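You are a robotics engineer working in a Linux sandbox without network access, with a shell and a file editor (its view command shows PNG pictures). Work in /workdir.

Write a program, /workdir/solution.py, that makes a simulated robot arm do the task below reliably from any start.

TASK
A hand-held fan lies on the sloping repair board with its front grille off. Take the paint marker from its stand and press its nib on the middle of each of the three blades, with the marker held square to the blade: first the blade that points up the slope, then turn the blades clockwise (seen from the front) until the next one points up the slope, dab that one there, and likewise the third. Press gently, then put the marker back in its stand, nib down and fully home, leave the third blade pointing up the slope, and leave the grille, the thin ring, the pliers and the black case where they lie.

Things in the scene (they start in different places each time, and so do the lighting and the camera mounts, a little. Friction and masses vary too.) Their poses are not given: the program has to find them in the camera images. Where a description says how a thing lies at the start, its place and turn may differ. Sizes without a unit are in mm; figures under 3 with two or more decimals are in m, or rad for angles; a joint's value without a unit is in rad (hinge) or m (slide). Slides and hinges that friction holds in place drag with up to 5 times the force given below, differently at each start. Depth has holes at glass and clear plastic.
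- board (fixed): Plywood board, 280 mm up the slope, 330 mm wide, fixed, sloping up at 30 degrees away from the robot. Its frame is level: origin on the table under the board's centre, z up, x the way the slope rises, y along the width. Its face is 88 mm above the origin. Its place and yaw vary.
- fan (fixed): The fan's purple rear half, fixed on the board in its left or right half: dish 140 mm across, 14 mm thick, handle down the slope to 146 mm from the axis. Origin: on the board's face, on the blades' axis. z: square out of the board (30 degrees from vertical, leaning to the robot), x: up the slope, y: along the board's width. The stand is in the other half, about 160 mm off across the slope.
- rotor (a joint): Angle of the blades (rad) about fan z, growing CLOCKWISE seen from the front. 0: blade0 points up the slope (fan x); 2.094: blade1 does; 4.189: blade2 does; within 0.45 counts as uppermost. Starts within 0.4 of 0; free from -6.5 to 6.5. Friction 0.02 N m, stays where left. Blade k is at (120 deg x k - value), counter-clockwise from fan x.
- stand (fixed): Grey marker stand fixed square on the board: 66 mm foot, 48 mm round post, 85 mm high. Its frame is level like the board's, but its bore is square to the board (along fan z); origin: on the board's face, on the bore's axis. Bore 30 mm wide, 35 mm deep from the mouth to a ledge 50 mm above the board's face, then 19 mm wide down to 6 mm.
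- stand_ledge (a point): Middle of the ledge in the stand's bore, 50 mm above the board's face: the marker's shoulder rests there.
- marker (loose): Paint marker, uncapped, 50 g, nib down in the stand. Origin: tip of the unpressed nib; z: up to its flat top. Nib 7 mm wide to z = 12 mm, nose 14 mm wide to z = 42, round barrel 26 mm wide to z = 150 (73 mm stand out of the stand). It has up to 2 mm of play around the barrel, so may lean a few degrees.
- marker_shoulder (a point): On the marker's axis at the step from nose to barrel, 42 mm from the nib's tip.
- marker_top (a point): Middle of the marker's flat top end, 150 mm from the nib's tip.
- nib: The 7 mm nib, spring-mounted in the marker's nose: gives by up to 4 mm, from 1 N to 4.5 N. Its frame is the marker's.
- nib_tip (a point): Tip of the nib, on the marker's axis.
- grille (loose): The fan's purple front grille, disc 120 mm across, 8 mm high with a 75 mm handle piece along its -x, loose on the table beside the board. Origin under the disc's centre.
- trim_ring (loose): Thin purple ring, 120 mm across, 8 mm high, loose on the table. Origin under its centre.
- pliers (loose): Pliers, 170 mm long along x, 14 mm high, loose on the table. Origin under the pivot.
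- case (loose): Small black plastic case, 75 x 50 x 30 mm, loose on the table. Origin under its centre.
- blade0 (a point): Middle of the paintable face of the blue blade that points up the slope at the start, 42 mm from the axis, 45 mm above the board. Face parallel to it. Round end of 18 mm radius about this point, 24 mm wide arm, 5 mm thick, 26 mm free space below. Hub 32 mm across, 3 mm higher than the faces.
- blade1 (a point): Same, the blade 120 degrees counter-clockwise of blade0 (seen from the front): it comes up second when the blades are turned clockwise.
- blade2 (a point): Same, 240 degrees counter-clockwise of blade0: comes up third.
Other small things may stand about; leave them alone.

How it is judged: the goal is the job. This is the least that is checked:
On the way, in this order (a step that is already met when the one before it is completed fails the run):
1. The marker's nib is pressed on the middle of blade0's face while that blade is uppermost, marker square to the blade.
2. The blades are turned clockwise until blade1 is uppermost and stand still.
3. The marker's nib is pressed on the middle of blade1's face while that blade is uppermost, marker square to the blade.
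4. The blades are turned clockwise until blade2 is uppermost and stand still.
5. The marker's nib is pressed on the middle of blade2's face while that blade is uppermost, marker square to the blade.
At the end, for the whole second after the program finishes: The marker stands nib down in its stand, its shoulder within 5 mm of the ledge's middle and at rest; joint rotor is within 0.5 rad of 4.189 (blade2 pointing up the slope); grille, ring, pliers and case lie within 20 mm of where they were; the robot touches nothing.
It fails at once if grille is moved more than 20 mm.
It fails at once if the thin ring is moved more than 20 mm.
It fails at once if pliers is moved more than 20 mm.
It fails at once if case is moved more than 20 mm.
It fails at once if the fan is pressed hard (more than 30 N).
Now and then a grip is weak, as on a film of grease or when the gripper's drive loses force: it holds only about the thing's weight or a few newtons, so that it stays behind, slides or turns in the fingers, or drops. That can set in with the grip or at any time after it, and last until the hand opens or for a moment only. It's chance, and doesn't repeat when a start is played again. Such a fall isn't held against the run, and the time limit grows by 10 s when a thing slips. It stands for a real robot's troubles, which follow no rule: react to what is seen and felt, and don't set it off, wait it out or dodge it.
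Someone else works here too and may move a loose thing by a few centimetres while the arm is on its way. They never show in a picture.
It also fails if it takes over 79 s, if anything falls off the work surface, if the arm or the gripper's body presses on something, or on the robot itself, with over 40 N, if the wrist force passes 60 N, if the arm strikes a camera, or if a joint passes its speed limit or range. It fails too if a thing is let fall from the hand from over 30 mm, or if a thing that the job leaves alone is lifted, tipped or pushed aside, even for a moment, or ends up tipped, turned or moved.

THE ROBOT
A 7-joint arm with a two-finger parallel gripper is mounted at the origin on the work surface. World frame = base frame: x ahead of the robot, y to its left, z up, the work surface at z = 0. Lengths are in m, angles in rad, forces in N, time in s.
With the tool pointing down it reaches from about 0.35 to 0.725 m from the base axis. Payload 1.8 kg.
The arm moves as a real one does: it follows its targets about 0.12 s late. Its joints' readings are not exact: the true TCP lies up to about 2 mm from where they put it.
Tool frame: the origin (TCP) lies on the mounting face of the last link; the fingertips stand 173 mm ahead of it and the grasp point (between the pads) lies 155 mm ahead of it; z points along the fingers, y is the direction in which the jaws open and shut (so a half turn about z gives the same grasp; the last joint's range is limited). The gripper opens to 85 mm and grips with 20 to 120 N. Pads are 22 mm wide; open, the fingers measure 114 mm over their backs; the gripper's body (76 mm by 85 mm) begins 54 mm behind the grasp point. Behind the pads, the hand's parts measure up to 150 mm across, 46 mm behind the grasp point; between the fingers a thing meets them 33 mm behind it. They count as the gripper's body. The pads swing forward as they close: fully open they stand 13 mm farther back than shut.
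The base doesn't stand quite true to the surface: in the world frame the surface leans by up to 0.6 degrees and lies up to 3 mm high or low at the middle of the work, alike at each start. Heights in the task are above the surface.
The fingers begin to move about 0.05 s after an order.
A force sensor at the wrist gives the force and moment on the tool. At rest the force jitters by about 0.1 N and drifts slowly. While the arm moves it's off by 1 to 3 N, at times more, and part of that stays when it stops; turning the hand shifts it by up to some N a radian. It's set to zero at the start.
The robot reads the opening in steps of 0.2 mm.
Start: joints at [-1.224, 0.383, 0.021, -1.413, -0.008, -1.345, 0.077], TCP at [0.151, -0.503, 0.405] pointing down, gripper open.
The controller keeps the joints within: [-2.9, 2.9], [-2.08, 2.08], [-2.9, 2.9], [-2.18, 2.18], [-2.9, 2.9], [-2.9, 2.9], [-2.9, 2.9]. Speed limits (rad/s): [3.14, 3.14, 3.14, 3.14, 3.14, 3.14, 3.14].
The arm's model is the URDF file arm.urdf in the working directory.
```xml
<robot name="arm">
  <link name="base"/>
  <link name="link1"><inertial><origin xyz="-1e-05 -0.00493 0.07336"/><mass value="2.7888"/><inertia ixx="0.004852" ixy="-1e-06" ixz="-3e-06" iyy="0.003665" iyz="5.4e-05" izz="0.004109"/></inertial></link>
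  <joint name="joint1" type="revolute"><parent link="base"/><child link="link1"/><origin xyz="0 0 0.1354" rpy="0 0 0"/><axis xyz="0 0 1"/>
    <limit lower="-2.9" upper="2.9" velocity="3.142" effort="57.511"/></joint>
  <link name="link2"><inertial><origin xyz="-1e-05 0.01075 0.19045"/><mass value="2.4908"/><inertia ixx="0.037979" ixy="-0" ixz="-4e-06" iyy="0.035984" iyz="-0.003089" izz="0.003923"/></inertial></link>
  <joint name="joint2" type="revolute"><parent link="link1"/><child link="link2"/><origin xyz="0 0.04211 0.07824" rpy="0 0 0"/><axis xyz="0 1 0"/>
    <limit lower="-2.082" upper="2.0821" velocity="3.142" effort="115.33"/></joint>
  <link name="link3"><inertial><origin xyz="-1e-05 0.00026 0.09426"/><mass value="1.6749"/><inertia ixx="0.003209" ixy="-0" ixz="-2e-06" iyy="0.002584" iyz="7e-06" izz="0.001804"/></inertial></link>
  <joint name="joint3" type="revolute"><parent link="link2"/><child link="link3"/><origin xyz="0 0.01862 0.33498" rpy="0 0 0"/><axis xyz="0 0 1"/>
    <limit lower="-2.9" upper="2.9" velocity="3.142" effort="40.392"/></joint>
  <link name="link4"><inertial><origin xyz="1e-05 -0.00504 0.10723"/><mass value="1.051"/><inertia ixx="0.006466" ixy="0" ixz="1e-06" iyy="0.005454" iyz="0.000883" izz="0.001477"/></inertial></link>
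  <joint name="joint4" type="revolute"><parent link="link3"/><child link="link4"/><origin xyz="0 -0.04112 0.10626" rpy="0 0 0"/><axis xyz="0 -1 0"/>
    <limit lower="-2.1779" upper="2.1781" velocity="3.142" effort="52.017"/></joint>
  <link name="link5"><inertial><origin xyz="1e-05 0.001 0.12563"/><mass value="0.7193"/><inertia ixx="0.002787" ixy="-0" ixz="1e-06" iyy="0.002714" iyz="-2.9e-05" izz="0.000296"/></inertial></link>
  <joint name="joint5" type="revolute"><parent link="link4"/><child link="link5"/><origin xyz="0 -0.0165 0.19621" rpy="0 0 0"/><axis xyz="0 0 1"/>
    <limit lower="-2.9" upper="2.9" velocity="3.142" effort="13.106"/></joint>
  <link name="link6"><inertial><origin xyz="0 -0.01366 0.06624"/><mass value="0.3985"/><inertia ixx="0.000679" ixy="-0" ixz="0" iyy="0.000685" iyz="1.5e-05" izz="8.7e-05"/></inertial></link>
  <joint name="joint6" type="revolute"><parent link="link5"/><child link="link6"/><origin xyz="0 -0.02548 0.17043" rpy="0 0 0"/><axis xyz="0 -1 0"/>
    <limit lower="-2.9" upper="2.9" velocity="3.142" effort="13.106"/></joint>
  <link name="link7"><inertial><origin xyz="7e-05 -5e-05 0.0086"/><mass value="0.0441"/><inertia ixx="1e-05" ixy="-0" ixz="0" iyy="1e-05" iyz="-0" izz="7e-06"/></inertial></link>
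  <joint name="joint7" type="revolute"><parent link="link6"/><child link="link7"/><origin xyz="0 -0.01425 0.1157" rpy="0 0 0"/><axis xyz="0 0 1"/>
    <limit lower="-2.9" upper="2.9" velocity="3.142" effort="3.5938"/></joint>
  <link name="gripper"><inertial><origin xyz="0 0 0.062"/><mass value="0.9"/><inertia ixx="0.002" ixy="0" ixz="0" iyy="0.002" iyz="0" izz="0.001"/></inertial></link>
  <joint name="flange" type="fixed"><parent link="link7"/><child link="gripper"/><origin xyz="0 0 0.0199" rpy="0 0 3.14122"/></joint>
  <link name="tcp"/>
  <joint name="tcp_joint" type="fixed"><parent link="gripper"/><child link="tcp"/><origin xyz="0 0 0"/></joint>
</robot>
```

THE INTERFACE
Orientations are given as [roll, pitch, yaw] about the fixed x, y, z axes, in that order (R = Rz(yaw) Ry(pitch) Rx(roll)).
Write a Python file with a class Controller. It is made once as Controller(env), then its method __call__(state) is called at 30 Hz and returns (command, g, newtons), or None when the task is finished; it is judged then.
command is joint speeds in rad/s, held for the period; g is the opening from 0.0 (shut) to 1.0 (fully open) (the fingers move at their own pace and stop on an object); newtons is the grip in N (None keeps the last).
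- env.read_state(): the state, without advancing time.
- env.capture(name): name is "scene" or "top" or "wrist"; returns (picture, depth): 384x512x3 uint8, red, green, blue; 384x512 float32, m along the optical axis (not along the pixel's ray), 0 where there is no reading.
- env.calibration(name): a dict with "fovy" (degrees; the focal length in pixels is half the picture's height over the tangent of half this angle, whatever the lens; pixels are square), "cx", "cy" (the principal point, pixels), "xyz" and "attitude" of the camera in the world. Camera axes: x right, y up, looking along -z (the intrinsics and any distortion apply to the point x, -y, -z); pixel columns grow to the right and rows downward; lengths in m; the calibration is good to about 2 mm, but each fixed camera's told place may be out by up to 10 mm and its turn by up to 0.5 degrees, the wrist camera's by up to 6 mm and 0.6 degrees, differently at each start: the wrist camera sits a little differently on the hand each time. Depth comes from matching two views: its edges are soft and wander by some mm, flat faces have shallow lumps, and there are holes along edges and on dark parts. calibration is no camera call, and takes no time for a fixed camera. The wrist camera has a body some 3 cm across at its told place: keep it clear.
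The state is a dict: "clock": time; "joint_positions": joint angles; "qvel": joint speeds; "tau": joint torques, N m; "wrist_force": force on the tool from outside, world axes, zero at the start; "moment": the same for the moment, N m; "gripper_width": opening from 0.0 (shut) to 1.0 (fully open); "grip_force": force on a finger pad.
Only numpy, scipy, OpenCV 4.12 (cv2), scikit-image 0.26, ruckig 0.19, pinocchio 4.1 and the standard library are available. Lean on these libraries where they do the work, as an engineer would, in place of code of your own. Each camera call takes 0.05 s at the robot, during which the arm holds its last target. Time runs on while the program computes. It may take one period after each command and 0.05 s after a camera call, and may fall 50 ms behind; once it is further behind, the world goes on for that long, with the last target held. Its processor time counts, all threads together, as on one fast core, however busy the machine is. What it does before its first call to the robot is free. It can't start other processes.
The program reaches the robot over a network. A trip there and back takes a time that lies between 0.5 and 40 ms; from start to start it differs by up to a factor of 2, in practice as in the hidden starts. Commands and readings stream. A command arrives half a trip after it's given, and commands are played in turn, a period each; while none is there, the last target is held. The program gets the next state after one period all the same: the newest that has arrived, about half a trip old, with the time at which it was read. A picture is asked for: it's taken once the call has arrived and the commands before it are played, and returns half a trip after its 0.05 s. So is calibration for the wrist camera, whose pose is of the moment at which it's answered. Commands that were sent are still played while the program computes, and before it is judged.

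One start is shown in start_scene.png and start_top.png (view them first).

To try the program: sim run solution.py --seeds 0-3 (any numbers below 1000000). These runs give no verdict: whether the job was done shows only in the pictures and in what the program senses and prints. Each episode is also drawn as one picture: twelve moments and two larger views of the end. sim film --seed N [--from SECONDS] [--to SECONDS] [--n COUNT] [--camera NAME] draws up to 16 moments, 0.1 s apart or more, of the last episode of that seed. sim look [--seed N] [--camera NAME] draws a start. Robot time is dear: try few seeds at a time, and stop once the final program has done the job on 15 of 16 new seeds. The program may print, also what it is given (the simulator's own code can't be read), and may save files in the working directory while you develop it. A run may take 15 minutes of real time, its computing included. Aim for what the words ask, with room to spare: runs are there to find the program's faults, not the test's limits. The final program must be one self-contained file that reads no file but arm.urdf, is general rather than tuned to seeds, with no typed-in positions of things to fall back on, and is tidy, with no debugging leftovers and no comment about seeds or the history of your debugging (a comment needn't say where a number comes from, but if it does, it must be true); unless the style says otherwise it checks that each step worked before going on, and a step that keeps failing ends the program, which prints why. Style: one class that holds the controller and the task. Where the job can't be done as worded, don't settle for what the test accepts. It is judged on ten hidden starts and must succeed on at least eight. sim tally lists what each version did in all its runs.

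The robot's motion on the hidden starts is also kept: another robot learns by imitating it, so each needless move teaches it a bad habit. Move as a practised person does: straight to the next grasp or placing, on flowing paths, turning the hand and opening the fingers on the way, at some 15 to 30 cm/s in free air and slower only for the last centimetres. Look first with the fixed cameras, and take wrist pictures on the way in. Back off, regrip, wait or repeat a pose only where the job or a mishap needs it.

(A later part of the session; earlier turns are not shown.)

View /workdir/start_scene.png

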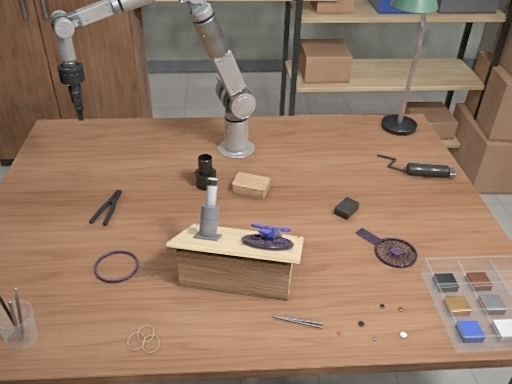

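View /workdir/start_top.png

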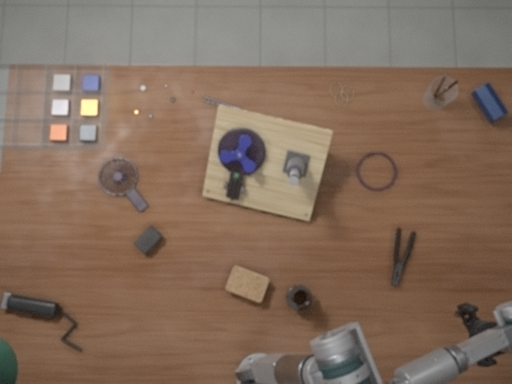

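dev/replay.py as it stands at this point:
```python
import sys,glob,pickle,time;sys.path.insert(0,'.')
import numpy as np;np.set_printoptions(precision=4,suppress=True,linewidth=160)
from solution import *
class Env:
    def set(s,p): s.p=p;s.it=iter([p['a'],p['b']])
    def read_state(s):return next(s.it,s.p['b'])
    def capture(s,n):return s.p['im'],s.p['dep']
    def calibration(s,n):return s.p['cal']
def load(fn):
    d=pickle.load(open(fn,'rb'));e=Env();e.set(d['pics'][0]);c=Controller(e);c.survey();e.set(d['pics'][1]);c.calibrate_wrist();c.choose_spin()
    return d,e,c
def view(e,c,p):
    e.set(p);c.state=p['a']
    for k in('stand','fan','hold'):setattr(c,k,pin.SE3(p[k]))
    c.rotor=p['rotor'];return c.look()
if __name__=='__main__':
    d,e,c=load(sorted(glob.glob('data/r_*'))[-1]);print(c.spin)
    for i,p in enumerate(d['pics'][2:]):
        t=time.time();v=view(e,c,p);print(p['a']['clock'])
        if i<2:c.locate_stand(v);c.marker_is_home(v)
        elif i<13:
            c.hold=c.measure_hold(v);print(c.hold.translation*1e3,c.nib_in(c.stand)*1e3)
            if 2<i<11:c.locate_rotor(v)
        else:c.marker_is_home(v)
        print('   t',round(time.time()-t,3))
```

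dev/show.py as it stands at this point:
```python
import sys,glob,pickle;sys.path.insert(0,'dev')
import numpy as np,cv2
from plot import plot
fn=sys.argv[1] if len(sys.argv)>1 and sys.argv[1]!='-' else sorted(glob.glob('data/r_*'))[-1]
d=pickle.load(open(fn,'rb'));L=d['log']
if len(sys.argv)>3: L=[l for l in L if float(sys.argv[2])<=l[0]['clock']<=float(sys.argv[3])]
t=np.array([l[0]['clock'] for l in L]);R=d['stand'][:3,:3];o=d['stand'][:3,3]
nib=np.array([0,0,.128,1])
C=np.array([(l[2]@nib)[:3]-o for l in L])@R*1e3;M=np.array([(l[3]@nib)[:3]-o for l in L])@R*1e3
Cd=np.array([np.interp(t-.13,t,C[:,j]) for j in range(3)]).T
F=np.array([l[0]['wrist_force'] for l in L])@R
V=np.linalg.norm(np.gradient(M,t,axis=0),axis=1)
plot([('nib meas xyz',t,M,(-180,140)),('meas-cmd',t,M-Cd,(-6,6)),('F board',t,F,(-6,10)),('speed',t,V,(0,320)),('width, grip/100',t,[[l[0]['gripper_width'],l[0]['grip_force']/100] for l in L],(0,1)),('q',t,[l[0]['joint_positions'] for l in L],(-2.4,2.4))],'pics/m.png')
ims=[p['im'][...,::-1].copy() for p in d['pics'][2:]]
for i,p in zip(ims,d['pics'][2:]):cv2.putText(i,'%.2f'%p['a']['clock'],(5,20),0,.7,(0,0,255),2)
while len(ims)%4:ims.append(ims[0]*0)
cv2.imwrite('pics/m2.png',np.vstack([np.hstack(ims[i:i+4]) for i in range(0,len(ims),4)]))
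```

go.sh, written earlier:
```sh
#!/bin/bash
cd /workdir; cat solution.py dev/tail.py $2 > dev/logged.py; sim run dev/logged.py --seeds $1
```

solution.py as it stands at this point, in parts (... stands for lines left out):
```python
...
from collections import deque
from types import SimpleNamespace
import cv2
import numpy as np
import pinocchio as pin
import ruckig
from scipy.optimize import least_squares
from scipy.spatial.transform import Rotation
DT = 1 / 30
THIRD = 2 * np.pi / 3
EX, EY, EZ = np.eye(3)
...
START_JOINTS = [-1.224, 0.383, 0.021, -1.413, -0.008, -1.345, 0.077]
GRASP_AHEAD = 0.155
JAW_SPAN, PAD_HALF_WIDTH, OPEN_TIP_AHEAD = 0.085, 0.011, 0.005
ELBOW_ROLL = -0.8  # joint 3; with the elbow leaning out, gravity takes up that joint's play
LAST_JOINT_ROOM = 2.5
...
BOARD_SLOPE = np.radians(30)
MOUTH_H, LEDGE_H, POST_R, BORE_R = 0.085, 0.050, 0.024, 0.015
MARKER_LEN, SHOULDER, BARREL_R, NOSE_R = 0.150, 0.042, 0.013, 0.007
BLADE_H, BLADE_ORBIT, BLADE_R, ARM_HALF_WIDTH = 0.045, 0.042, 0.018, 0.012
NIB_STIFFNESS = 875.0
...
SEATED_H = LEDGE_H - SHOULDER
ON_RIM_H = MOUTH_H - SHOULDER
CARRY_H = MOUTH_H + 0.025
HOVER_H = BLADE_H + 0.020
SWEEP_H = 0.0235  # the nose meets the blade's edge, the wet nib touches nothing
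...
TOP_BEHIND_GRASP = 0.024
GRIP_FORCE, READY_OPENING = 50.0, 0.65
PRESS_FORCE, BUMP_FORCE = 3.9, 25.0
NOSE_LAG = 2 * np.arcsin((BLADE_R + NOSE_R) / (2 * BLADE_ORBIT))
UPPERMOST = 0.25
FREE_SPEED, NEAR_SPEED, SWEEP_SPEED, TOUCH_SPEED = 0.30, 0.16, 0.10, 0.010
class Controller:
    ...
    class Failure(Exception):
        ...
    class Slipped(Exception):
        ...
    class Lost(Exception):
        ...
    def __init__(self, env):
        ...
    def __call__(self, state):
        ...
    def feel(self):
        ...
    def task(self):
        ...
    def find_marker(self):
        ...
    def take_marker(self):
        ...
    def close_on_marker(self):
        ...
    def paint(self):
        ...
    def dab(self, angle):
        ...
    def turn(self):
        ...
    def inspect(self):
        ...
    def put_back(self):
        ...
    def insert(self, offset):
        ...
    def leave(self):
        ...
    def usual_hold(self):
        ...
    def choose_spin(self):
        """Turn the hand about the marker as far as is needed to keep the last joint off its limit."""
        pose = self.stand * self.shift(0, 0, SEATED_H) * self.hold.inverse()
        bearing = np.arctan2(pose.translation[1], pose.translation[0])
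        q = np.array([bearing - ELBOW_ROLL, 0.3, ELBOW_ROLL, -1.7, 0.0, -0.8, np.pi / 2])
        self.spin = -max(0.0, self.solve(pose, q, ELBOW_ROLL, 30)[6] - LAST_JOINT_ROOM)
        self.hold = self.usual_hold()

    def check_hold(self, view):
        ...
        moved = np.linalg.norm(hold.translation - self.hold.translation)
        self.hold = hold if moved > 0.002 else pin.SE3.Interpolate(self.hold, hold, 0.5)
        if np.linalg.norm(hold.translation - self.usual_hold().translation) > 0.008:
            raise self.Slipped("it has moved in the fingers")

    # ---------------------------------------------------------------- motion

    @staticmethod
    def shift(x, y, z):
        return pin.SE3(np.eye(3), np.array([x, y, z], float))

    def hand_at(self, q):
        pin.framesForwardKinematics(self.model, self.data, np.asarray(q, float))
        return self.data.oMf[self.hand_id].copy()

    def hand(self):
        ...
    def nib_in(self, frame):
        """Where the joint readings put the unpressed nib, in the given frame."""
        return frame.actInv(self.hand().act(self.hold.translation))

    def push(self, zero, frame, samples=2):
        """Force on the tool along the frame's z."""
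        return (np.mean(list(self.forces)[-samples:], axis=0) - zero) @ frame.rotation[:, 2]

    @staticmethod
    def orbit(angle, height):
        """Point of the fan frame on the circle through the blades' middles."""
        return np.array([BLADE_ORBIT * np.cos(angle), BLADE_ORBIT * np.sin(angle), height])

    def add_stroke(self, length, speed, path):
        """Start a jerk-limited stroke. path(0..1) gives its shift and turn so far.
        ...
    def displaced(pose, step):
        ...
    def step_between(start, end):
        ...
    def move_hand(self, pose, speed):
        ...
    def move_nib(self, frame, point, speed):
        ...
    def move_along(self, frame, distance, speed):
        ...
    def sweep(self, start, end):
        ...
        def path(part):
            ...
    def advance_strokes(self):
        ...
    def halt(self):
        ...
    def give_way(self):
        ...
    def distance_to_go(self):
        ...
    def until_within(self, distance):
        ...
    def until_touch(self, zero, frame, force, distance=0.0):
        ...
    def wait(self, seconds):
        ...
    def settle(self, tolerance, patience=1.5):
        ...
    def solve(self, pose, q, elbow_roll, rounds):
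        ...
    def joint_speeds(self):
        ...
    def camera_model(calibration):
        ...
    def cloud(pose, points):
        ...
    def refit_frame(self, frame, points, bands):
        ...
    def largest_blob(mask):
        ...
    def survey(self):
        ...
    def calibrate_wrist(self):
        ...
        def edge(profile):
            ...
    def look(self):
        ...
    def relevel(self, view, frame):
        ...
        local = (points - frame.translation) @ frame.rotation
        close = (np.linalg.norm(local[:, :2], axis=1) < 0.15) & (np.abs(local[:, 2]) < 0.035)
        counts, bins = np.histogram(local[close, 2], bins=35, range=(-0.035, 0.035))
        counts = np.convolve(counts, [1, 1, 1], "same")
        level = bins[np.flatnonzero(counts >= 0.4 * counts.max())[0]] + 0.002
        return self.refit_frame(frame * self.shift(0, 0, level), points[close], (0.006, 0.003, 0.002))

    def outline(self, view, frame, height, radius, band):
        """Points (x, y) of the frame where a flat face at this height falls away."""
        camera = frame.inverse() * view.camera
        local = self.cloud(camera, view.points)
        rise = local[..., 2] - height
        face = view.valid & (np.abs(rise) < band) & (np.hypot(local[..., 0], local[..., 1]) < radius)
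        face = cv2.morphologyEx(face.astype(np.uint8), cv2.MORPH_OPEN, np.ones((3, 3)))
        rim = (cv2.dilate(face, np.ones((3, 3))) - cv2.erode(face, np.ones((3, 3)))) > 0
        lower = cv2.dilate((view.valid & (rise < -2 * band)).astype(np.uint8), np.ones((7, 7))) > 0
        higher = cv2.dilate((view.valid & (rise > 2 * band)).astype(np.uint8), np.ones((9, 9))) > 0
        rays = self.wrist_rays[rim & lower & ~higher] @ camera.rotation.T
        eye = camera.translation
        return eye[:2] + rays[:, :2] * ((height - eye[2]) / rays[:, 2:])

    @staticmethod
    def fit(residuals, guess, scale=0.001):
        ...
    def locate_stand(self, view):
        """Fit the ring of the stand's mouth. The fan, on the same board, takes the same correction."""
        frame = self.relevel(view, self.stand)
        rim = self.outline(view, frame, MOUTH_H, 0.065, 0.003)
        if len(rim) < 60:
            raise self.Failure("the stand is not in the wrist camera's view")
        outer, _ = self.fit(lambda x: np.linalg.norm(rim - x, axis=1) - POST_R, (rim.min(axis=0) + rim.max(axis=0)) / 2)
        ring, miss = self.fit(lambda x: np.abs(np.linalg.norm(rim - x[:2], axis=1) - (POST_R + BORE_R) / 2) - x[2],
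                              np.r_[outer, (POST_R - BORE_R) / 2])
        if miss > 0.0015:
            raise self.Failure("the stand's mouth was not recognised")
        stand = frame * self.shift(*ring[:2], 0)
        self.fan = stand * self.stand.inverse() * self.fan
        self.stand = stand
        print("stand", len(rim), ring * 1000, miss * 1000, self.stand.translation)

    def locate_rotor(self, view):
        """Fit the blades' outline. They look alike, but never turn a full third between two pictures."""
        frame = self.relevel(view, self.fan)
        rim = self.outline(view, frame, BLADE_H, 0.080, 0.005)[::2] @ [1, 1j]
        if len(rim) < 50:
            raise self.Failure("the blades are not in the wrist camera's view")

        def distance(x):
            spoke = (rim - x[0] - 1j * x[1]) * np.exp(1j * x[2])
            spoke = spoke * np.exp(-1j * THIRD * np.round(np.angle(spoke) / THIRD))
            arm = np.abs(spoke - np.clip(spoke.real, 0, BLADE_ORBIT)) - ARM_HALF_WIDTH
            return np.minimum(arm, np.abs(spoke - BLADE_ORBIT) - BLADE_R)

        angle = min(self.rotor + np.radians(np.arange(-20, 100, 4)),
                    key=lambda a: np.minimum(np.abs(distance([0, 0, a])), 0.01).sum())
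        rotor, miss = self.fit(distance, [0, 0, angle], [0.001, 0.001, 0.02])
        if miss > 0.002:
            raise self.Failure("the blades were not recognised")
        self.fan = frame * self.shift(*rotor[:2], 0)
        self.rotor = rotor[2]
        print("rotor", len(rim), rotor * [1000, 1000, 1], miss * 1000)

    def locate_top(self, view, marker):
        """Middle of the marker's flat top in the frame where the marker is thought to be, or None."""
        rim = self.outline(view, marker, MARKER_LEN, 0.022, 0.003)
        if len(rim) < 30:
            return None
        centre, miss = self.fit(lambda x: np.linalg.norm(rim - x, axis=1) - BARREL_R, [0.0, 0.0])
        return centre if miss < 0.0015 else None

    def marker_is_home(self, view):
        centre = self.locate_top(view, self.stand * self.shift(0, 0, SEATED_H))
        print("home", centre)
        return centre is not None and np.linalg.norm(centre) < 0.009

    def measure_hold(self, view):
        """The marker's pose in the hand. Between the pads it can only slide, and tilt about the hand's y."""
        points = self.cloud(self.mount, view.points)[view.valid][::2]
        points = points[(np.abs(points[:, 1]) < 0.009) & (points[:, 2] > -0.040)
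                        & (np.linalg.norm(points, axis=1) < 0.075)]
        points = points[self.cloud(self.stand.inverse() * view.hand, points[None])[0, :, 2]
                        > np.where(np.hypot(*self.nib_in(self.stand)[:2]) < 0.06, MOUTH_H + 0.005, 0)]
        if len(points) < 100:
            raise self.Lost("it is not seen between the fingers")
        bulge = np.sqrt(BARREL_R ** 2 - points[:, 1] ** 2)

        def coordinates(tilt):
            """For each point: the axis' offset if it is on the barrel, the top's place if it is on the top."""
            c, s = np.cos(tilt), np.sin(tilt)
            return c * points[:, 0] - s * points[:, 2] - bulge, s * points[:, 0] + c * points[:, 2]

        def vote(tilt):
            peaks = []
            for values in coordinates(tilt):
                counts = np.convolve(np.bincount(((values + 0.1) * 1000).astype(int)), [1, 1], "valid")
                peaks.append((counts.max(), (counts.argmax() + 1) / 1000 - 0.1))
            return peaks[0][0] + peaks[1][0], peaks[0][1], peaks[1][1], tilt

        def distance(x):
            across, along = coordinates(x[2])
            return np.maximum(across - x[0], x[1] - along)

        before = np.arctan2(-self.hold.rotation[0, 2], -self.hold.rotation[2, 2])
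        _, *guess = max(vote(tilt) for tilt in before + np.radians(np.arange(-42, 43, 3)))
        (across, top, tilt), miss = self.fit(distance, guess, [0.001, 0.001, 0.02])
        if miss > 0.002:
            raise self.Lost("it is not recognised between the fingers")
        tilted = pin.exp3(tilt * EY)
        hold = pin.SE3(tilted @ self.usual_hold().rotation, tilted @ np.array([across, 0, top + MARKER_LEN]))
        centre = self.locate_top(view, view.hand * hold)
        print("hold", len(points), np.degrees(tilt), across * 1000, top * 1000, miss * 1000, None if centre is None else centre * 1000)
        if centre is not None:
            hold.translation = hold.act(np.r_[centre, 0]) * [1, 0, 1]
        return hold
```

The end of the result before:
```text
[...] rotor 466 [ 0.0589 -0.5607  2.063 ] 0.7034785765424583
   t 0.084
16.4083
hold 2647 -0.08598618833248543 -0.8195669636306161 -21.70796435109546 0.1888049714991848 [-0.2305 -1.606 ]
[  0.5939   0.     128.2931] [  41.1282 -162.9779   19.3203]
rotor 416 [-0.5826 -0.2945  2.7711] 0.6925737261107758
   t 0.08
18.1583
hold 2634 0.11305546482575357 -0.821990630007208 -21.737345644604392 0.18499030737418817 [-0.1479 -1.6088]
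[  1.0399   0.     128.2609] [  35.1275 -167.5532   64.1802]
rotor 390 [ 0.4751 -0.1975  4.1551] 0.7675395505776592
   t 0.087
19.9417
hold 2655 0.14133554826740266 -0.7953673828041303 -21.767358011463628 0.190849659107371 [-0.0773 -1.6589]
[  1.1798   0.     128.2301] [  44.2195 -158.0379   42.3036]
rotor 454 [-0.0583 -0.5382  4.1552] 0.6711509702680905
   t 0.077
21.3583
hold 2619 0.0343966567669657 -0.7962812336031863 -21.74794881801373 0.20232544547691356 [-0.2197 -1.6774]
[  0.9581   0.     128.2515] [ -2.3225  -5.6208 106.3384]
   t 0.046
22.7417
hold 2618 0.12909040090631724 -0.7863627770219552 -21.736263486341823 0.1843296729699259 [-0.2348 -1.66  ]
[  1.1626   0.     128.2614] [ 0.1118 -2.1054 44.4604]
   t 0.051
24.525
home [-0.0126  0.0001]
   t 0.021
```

```bash
cd /workdir; cat > dev/off2.py <<'E'
import sys;sys.path.insert(0,'dev')
from replay import *
d,e,c=load(sorted(glob.glob('data/r_*'))[-1]);T=[]
f=192/np.tan(np.radians(63.51579672527924)/2);S=7
def circ(im,v,frame,h,r,col):
    a=np.linspace(0,2*np.pi,40);P=np.c_[r*np.cos(a),r*np.sin(a),a*0+h]
    X=(v.camera.inverse()*frame).homogeneous;Q=P@X[:3,:3].T+X[:3,3]
    u=254.5704+f*Q[:,0]/-Q[:,2];w=187.8217-f*Q[:,1]/-Q[:,2]
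    for x,y in zip(u,w):cv2.circle(im,(int((x-240+.5)*S),int((y-180+.5)*S)),1,col,-1)
for i in (1,4):
    p=d['pics'][2+i];v=view(e,c,p);im=cv2.resize(p['im'][180:350,240:370,::-1],None,fx=S,fy=S,interpolation=cv2.INTER_CUBIC)
    if i==1:
        c.locate_stand(v);circ(im,v,c.stand,.085,.024,(0,255,0));circ(im,v,c.stand,.085,.015,(0,255,0));m=c.stand*c.shift(*c.locate_top(v,c.stand*c.shift(0,0,.008)),.008);circ(im,v,m,.15,.013,(0,0,255))
    else:
        h=c.measure_hold(v);m=v.hand*h
        for hh,r in((.15,.013),(.042,.013),(0,.0035)):circ(im,v,m,hh,r,(0,0,255));circ(im,v,m*c.shift(0,.00165,0),hh,r,(0,255,0))
    T.append(im)
cv2.imwrite('pics/m.png',np.hstack(T))
import cProfile,pstats
p=d['pics'][7]
def go():
    for _ in range(10):v=view(e,c,p);c.locate_rotor(v);c.measure_hold(v)
cProfile.run('go()','/tmp/pr');pstats.Stats('/tmp/pr').sort_stats('cumtime').print_stats(18)
t=np.array([l[0]['clock'] for l in d['log']]);print(np.diff(t)[np.diff(t)>.045])
E
python3 dev/off2.py | tail -32
```

View /workdir/pics/m.png

```text
hold 2643 -0.1599232118755199 -0.8372118819098872 -21.707677458494757 0.20056984746369758 [-0.1795 -1.6118]
rotor 418 [-0.6454 -0.3773  0.6398] 0.6236615821739446
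hold 2643 -0.1599232118755199 -0.8372118819098872 -21.707677458494757 0.20056984746369758 [-0.1795 -1.6118]
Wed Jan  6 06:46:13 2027    /tmp/pr

         92714 function calls (92494 primitive calls) in 0.905 seconds

   Ordered by: cumulative time
   List reduced from 323 to 18 due to restriction <18>

   ncalls  tottime  percall  cumtime  percall filename:lineno(function)
        1    0.000    0.000    0.905    0.905 {built-in method builtins.exec}
        1    0.000    0.000    0.904    0.904 <string>:1(<module>)
        1    0.000    0.000    0.904    0.904 /workdir/dev/off2.py:21(go)
       10    0.130    0.013    0.543    0.054 /workdir/solution.py:662(measure_hold)
       30    0.001    0.000    0.345    0.012 /workdir/solution.py:605(fit)
       10    0.002    0.000    0.333    0.033 /workdir/solution.py:627(locate_rotor)
       10    0.000    0.000    0.186    0.019 /workdir/solution.py:649(locate_top)
       20    0.107    0.005    0.136    0.007 /workdir/solution.py:591(outline)
      540    0.053    0.000    0.086    0.000 /workdir/solution.py:634(distance)


[0.1333 0.0833 0.0917 0.0833 0.0833 0.0833 0.0833 0.0833 0.0833 0.0834 0.0834 0.0833 0.0834 0.0833]
```

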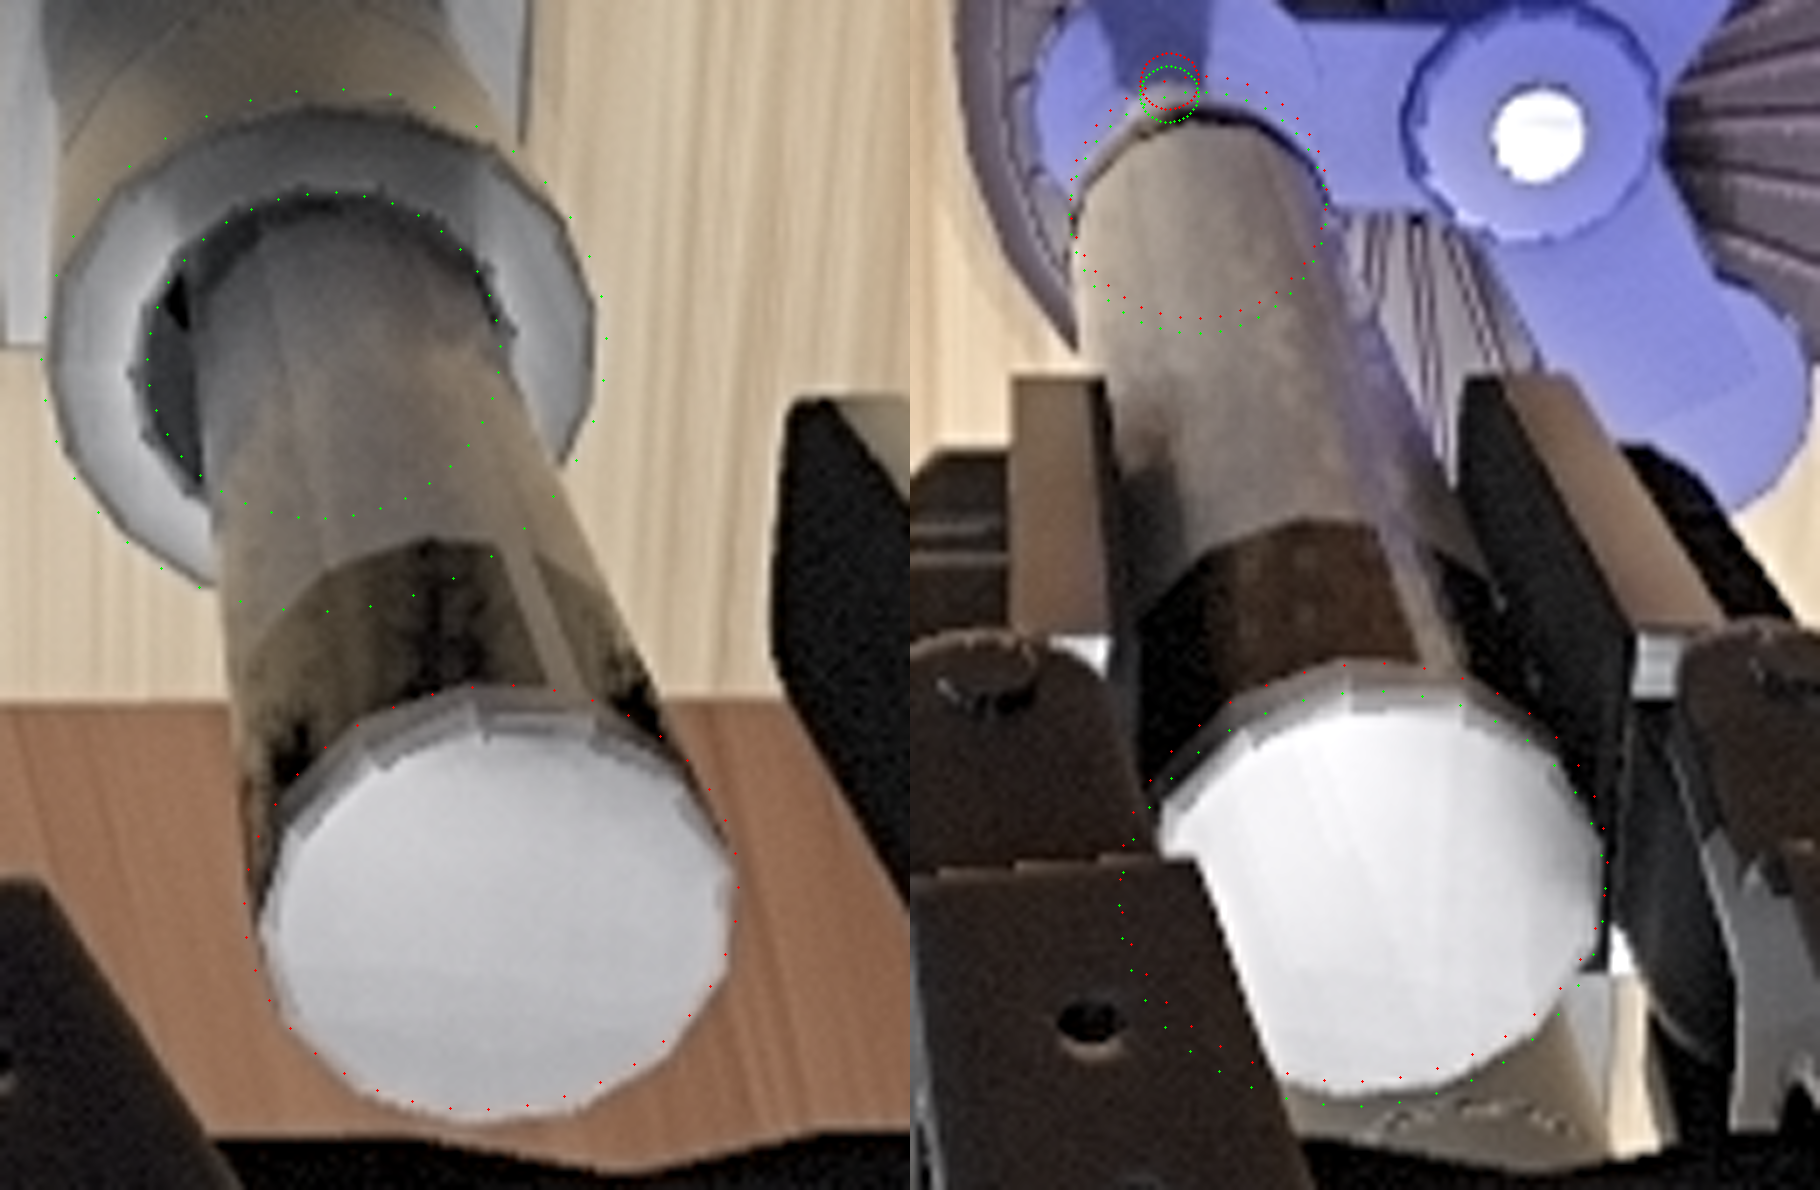

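```bash
cd /workdir; python3 - <<'E'
s=open('solution.py').read()
a=s.index('    def outline');b=s.index('    @staticmethod\n    def fit(')
s=s[:a]+'''    def outline(self, view, frame, height, radius, band):
        """Points (x, y) of the frame where a flat face at this height falls away."""
        x, y, z = cv2.split(self.cloud(frame.inverse() * view.camera, view.points))
        face = view.valid & (np.abs(z - height) < band) & (cv2.magnitude(x, y) < radius)
        face = cv2.morphologyEx(face.astype(np.uint8), cv2.MORPH_OPEN, np.ones((3, 3)))
        lower = cv2.dilate((view.valid & (z < height - 2 * band)).astype(np.uint8), np.ones((7, 7)))
        higher = cv2.dilate((view.valid & (z > height + 2 * band)).astype(np.uint8), np.ones((9, 9)))
        rim = (face > cv2.erode(face, np.ones((3, 3)))) & (lower > higher)
        return np.c_[x[rim], y[rim]].astype(float)

'''+s[b:]
s=s.replace("0.080, 0.005)[::2] @","0.080, 0.005) @").replace("if len(rim) < 60:","if len(rim) < 40:")
a=s.index('    def locate_top');b=s.index('    def measure_hold')
s=s[:a]+'''    def marker_is_home(self, view):
        """Whether the marker's flat top is where it is when the shoulder rests on the ledge."""
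        local = self.cloud(self.stand.inverse() * view.camera, view.points)[view.valid]
        heights = local[(np.hypot(local[:, 0], local[:, 1]) < 0.012) & (local[:, 2] > MOUTH_H), 2]
        print("home", len(heights), np.percentile(heights, 85) if len(heights) else 0)
        return len(heights) > 100 and abs(np.percentile(heights, 85) - SEATED_H - MARKER_LEN) < 0.003

'''+s[b:]
a=s.index('        hold = pin.SE3(tilted @')
s=s[:a]+'''        print("hold", len(points), np.degrees(tilt), across * 1000, top * 1000, miss * 1000)
        return pin.SE3(tilted @ self.usual_hold().rotation, tilted @ np.array([across, 0, top + MARKER_LEN]))
'''
s=s.replace('''        points = self.cloud(self.mount, view.points)[view.valid][::2]
        points = points[(np.abs(points[:, 1]) < 0.009) & (points[:, 2] > -0.040)
                        & (np.linalg.norm(points, axis=1) < 0.075)]
        points = points[self.cloud(self.stand.inverse() * view.hand, points[None])[0, :, 2]
                        > np.where(np.hypot(*self.nib_in(self.stand)[:2]) < 0.06, MOUTH_H + 0.005, 0)]
''','''        points = self.cloud(self.mount, view.points)
        points = points[view.valid & (np.abs(points[..., 1]) < 0.009)][::3].astype(float)
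        local = (points - view.hand.actInv(self.stand.translation)) @ view.hand.rotation.T @ self.stand.rotation
        on_stand = (np.hypot(local[:, 0], local[:, 1]) < 2 * POST_R) & (local[:, 2] < MOUTH_H + 0.004)
        points = points[~on_stand & (points[:, 2] > -0.040) & (np.linalg.norm(points, axis=1) < 0.075)]
''')
open('solution.py','w').write(s)
E
python3 dev/replay.py | head -24; dev/go.sh 0; python3 dev/show.py
```

View /workdir/pics/m.png

```text
-0.0
2.8667
stand 172 [-10.3001  -6.0923   3.1182] 0.3955465064451923 [0.6106 0.0525 0.1044]
home 1400 0.15807772
   t 0.063
4.1833
stand 292 [-0.4257 -0.0446  3.5574] 0.31919029524084264 [0.6103 0.0522 0.1042]
home 4496 0.15806435
   t 0.046
4.7417
hold 1667 0.18933594253138103 -0.7399945868364732 -23.875787736539248 0.2056489190889743
[ -0.3232   0.     126.126 ] [-0.1297  1.034   7.9071]
   t 0.018
6.7917
hold 1767 0.15494565922473455 -0.8065863428006714 -21.680656728001708 0.187923530937044
[ -0.4596   0.     128.3211] [  51.0341 -157.1423   78.9477]
rotor 439 [-6.573  -3.8244  0.0305] 1.0605349089838763
   t 0.056
8.5417
hold 1744 0.2624492620364207 -0.7780319087642231 -21.758007705470256 0.1849692789581385
[ -0.1906   0.     128.2442] [  44.5082 -160.8344   42.5135]
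rotor 432 [-0.5875  0.5124  0.0313] 0.647232555396525
   t 0.043
10.6917
seed 0: ran (25.62 s)
  peaks (forces smoothed over 0.04 s; joint_speed as a share of its limit): {'wrist_N': 5.11, 'joint_speed': 0.53}
  printed:
      3.03 stand 168 [-9.9531 -5.5435  3.1445] 0.334 [0.6112 0.0529 0.1042]
      4.32 stand 287 [-0.1144 -0.714   3.5069] 0.306 [0.6108 0.0523 0.1044]
      5.38 hold 1853 0.009 -1.156 -24.683 0.215
      6.62 rotor 455 [0.4278 2.4247 0.0324] 0.919
      6.62 hold 1858 0.064 -1.181 -24.644 0.193
      8.44 rotor 439 [0.8777 0.0215 0.0318] 0.619
      8.44 hold 1853 0.049 -1.179 -24.688 0.196
      8.44 press 3.738 0.968 41.524
     10.49 rotor 352 [-0.416  -0.1375  0.8798] 0.640
     10.49 hold 1852 -0.099 -1.238 -24.643 0.206
     11.91 rotor 366 [0.1936 0.5582 2.078 ] 0.575
     11.91 hold 1859 0.088 -1.195 -24.641 0.218
     13.56 rotor 455 [-0.1176 -0.3284  2.071 ] 0.649
     13.56 hold 1859 0.209 -1.210 -24.668 0.207
     13.56 press 3.744 0.490 41.936
     15.64 rotor 350 [-0.0169 -0.1654  2.9954] 0.610
     15.64 hold 1854 -0.177 -1.223 -24.653 0.205
     17.02 rotor 359 [0.1531 0.5322 4.1746] 0.673
     17.02 hold 1854 0.020 -1.231 -24.657 0.207
     18.88 rotor 446 [ 0.3065 -0.3759  4.1749] 0.664
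     18.88 hold 1872 0.187 -1.172 -24.675 0.210
     18.88 press 3.933 0.361 42.178
     20.26 hold 1845 0.122 -1.233 -24.695 0.204
     23.04 hold 1694 0.212 -1.121 -24.689 0.182
     23.04 seat 5.998 [-1.1233 -0.0532  7.8763]
     24.26 home 1663 0.158
     24.26 Done: three blades dabbed, marker home
    /workdir/data/r_1799218120033452267.pkl
seed 0 drawn, picture: /workdir/pics/film_12_0.png
1 run
```

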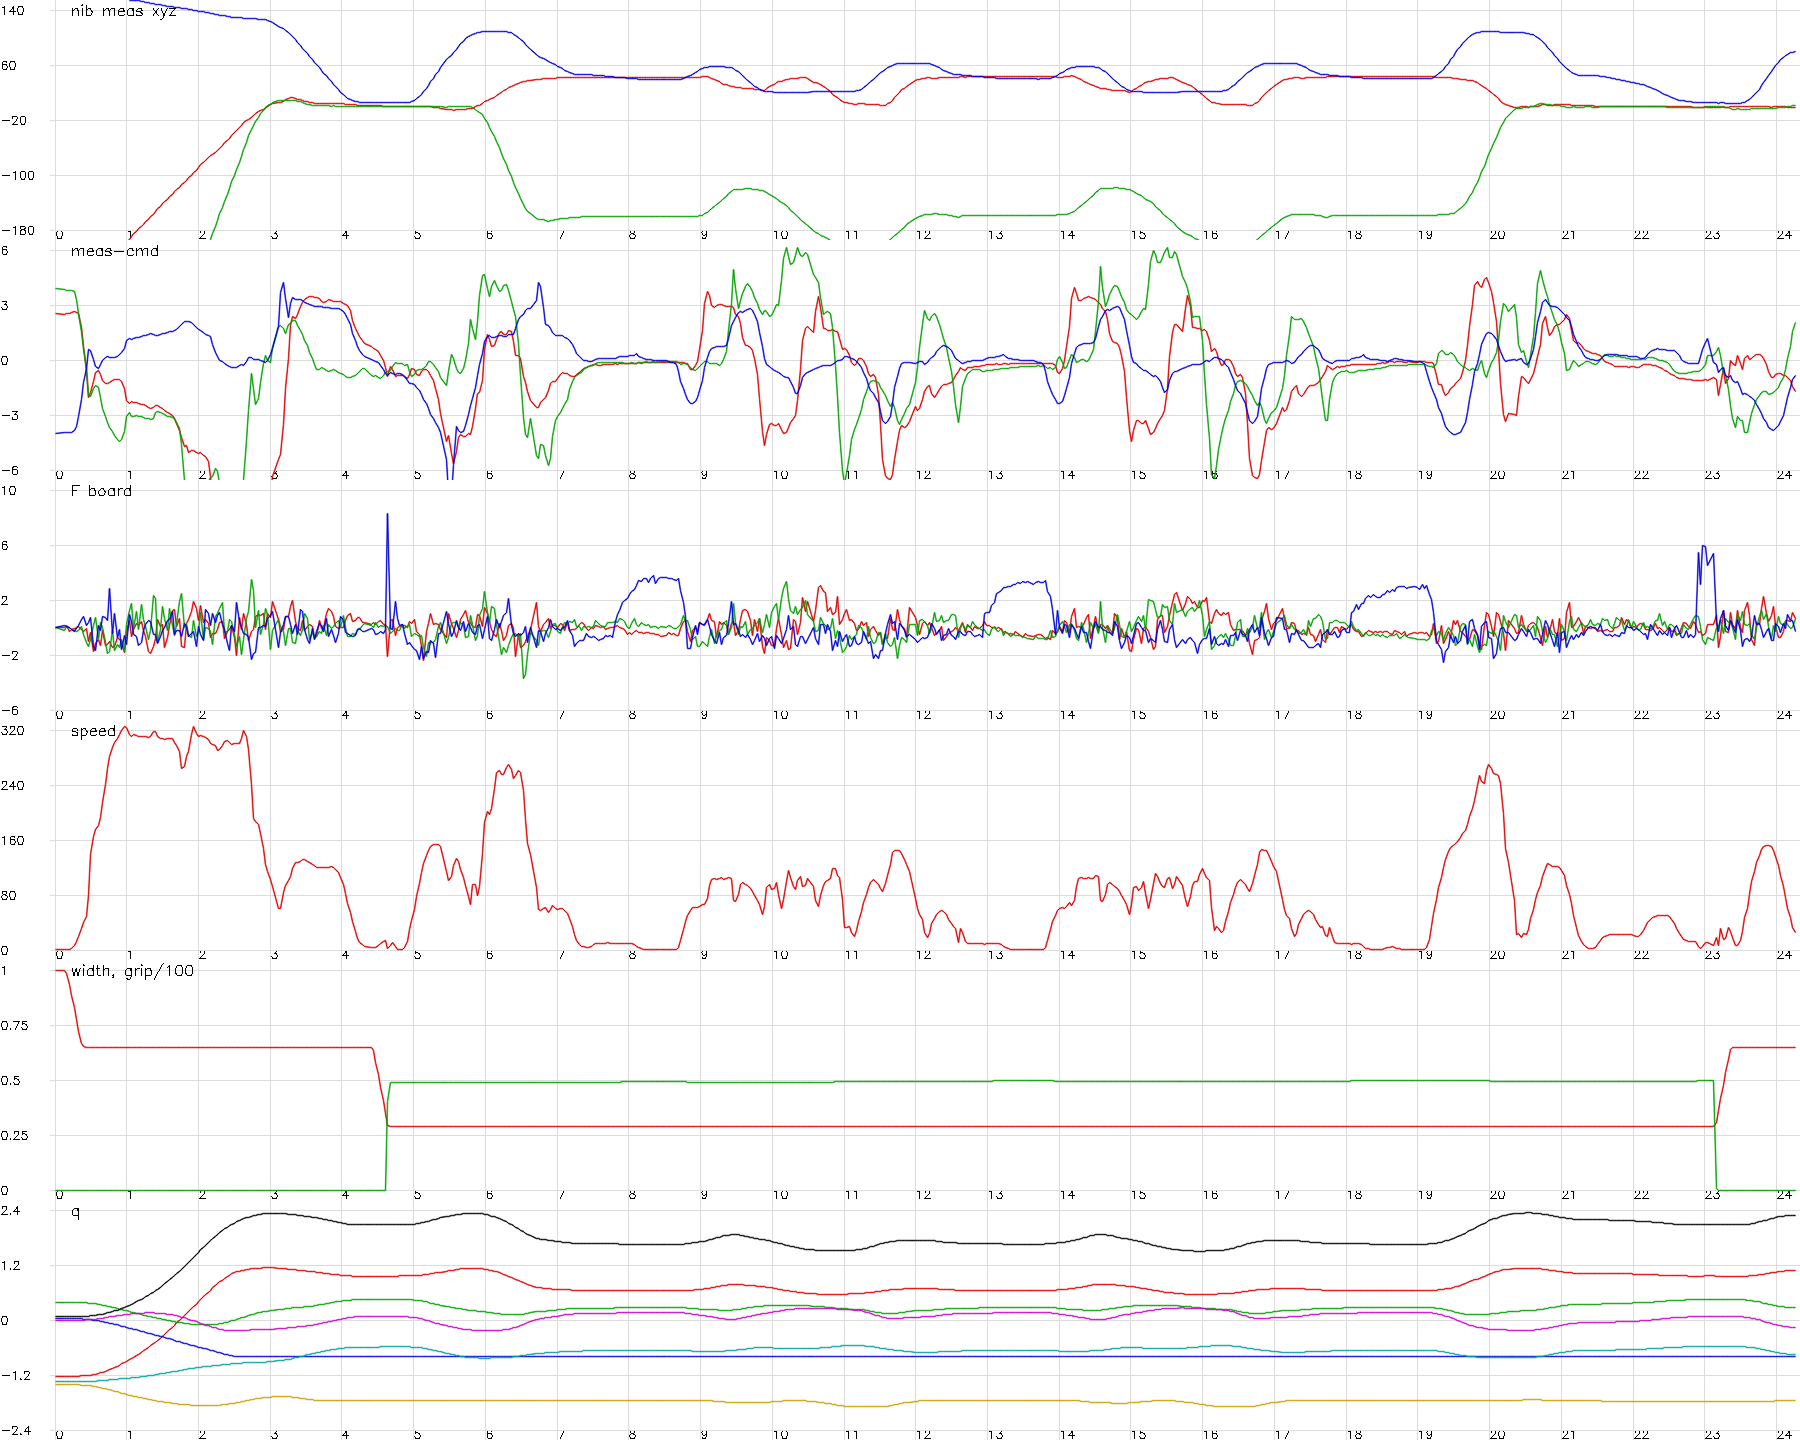

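```bash
cd /workdir; sed -i 's/pose = self.stand \* self.shift(0, 0, SEATED_H) \* self.hold.inverse()/pose = self.stand * self.shift(0, 0, CARRY_H) * self.hold.inverse()/' solution.py
cat > dev/summ.py <<'E'
import sys,re,pickle,numpy as np
for line in sys.stdin:
    if re.search(r'\d (rotor|hold|stand|home) ',line) or 'drawn' in line or 'printed' in line: continue
    m=re.search(r'/workdir/data/r_\d+.pkl',line)
    if m:
        d=pickle.load(open(m.group(),'rb'));L=d['log']
        weak=[round(l[0]['clock'],2) for l in L if l[4]==0 and l[0]['grip_force']<35 and l[0]['gripper_width']<.31]
        H=np.array([[float(x) for x in l.split()[3:6]] for l in d['lines'] if l.split()[1]=='hold']).reshape(-1,3)
        q=np.array([l[0]['joint_positions'] for l in L]);t=np.array([l[0]['clock'] for l in L])
        print('    ',m.group(),'stand',d['stand'][:3,3].round(3),'weak',weak[:3],len(weak),'hold range',(H.min(0).round(1),H.max(0).round(1)) if len(H) else '','q7 %.2f q4 %.2f maxgap %.3f'%(q[:,6].max(),q[:,3].min(),np.diff(t)[1:].max()))
    else: print(line.rstrip().replace('peaks (forces smoothed over 0.04 s; joint_speed as a share of its limit):',''))
E
dev/go.sh 1-8 | python3 dev/summ.py
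```

```text
seed 1: ran (25.67 s)
   {'wrist_N': 35.02, 'joint_speed': 0.48}
      8.11 press 3.796 0.123 43.063
     11.01 Taking the marker back to its stand: the hand ran into something
     11.04 Taking the marker back to its stand: the hand ran into something
     11.07 Taking the marker back to its stand: the hand ran into something
     15.66 seat 12.879 [-1.0273  0.4468  8.8295]
     21.43 press 3.526 0.944 43.308
     24.33 Taking the marker back to its stand: the hand ran into something
     24.37 Taking the marker back to its stand: the hand ran into something
     24.37 Stopped: the marker keeps slipping
     /workdir/data/r_1799218305277035146.pkl stand [0.59  0.033 0.103] weak [] 0 hold range (array([ -0.3,  -1.3, -25.9]), array([  2.9,   0.1, -25. ])) q7 1.37 q4 -1.82 maxgap 0.092
seed 2: ran (26.09 s)
   {'wrist_N': 4.96, 'joint_speed': 0.38}
      8.44 press 3.402 0.791 41.937
     13.53 press 4.109 0.383 41.463
     18.82 press 3.721 0.305 41.889
     23.52 seat 5.220 [ 0.3098 -0.0821  7.789 ]
     24.74 Done: three blades dabbed, marker home
     /workdir/data/r_1799218307306216884.pkl stand [0.705 0.025 0.105] weak [] 0 hold range (array([ -0.2,  -0.5, -23.9]), array([  0.2,  -0.4, -23.8])) q7 1.91 q4 -1.71 maxgap 0.092
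seed 3: ran (32.99 s, 0.07 s of it while the program computed)
   {'wrist_N': 29.41, 'joint_speed': 0.38}
      7.91 press 3.817 0.568 41.741
     10.78 Taking the marker back to its stand: the hand ran into something
     10.81 Taking the marker back to its stand: the hand ran into something
     15.56 seat 9.653 [-1.3457  0.0548  7.8089]
     20.60 press 3.890 0.622 41.798
     26.02 press 3.540 1.928 41.838
     30.35 seat 8.684 [-0.9101  0.1183  7.9014]
     31.57 Done: three blades dabbed, marker home
     /workdir/data/r_1799218343140093970.pkl stand [ 0.642 -0.033  0.105] weak [] 0 hold range (array([ -0.6,  -1. , -24.6]), array([  0.6,  -0.6, -24. ])) q7 1.39 q4 -1.70 maxgap 0.092
seed 4: ran (40.88 s, 0.08 s of it while the program computed)
   {'wrist_N': 28.95, 'joint_speed': 0.43}
      8.41 press 3.625 0.346 41.897
     11.14 Taking the marker back to its stand: the hand ran into something
     15.99 seat 7.457 [-1.0672 -0.5233  8.0118]
     20.80 press 3.457 0.609 42.240
     23.63 Taking the marker back to its stand: the hand ran into something
     28.32 seat 7.586 [-1.2129 -0.3674  7.9848]
     33.92 press 4.042 0.667 41.784
     38.22 seat 5.631 [-0.5702 -0.422   7.9818]
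     39.44 Done: three blades dabbed, marker home
     /workdir/data/r_1799218382083110398.pkl stand [ 0.654 -0.002  0.105] weak [] 0 hold range (array([ -0.3,  -1.9, -25.4]), array([  0.3,  -0.4, -24.2])) q7 2.02 q4 -1.80 maxgap 0.092
seed 5: ran (24.22 s)
   {'wrist_N': 63.3, 'joint_speed': 0.71}
      8.21 press 3.496 0.738 42.496
     11.01 Taking the marker back to its stand: the hand ran into something
     11.04 Taking the marker back to its stand: the hand ran into something
     11.07 Taking the marker back to its stand: the hand ran into something
     11.11 Taking the marker back to its stand: the hand ran into something
     15.93 seat 15.924 [-1.8546 -0.2788  8.2455]
     21.33 press 3.453 0.435 42.935
     24.13 Taking the marker back to its stand: the hand ran into something
     24.13 Stopped: the marker keeps slipping
     /workdir/data/r_1799218445341731488.pkl stand [0.541 0.008 0.103] weak [] 0 hold range (array([ -0.4,  -0.9, -25.9]), array([  0.1,   0. , -24.3])) q7 2.48 q4 -1.99 maxgap 0.092
seed 6: ran (33.06 s)
   {'wrist_N': 39.24, 'joint_speed': 0.61}
      7.97 press 3.818 0.780 42.716
     13.39 press 3.742 0.797 42.017
     16.27 Taking the marker back to its stand: the hand ran into something
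     16.30 Taking the marker back to its stand: the hand ran into something
     20.65 seat 13.975 [-1.5727  0.0134  8.3358]
     26.02 press 3.577 0.272 42.389
     30.49 seat 14.052 [-1.3873  0.0123  8.3747]
     31.71 Done: three blades dabbed, marker home
     /workdir/data/r_1799218485981884780.pkl stand [ 0.551 -0.047  0.104] weak [] 0 hold range (array([ -0.4,  -0.6, -25.5]), array([  0. ,  -0.3, -24.4])) q7 2.28 q4 -1.95 maxgap 0.092
seed 7: ran (24.53 s)
   {'wrist_N': 55.89, 'joint_speed': 0.71}
      8.01 press 3.507 0.654 42.694
     10.74 Taking the marker back to its stand: the hand ran into something
     10.78 Taking the marker back to its stand: the hand ran into something
     10.81 Taking the marker back to its stand: the hand ran into something
     15.32 seat 10.669 [-0.2837  0.1207  8.1509]
     20.47 press 3.327 1.548 42.973
     23.20 Taking the marker back to its stand: the hand ran into something
     23.23 Taking the marker back to its stand: the hand ran into something
     23.23 Stopped: the marker keeps slipping
     /workdir/data/r_1799218482654635826.pkl stand [0.553 0.073 0.103] weak [6.33, 6.36, 6.39] 3 hold range (array([ -0.6,  -1.2, -24.9]), array([  0.6,   1.1, -21.3])) q7 2.54 q4 -1.98 maxgap 0.092
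seed 8: ran (25.13 s)
   {'wrist_N': 47.01, 'joint_speed': 0.71}
      8.84 press 3.603 1.460 41.634
     11.64 Taking the marker back to its stand: the hand ran into something
     11.68 Taking the marker back to its stand: the hand ran into something
     11.71 Taking the marker back to its stand: the hand ran into something
     15.93 seat 16.509 [-1.8145  1.1064  7.458 ]
     21.00 press 3.479 0.414 41.290
     23.80 Taking the marker back to its stand: the hand ran into something
     23.83 Taking the marker back to its stand: the hand ran into something
     23.83 Stopped: the marker keeps slipping
     /workdir/data/r_1799218522830701289.pkl stand [0.512 0.096 0.103] weak [] 0 hold range (array([ -0.3,  -1.5, -24.5]), array([  0.2,  -0.5, -24.1])) q7 2.57 q4 -2.04 maxgap 0.092
8 run
```

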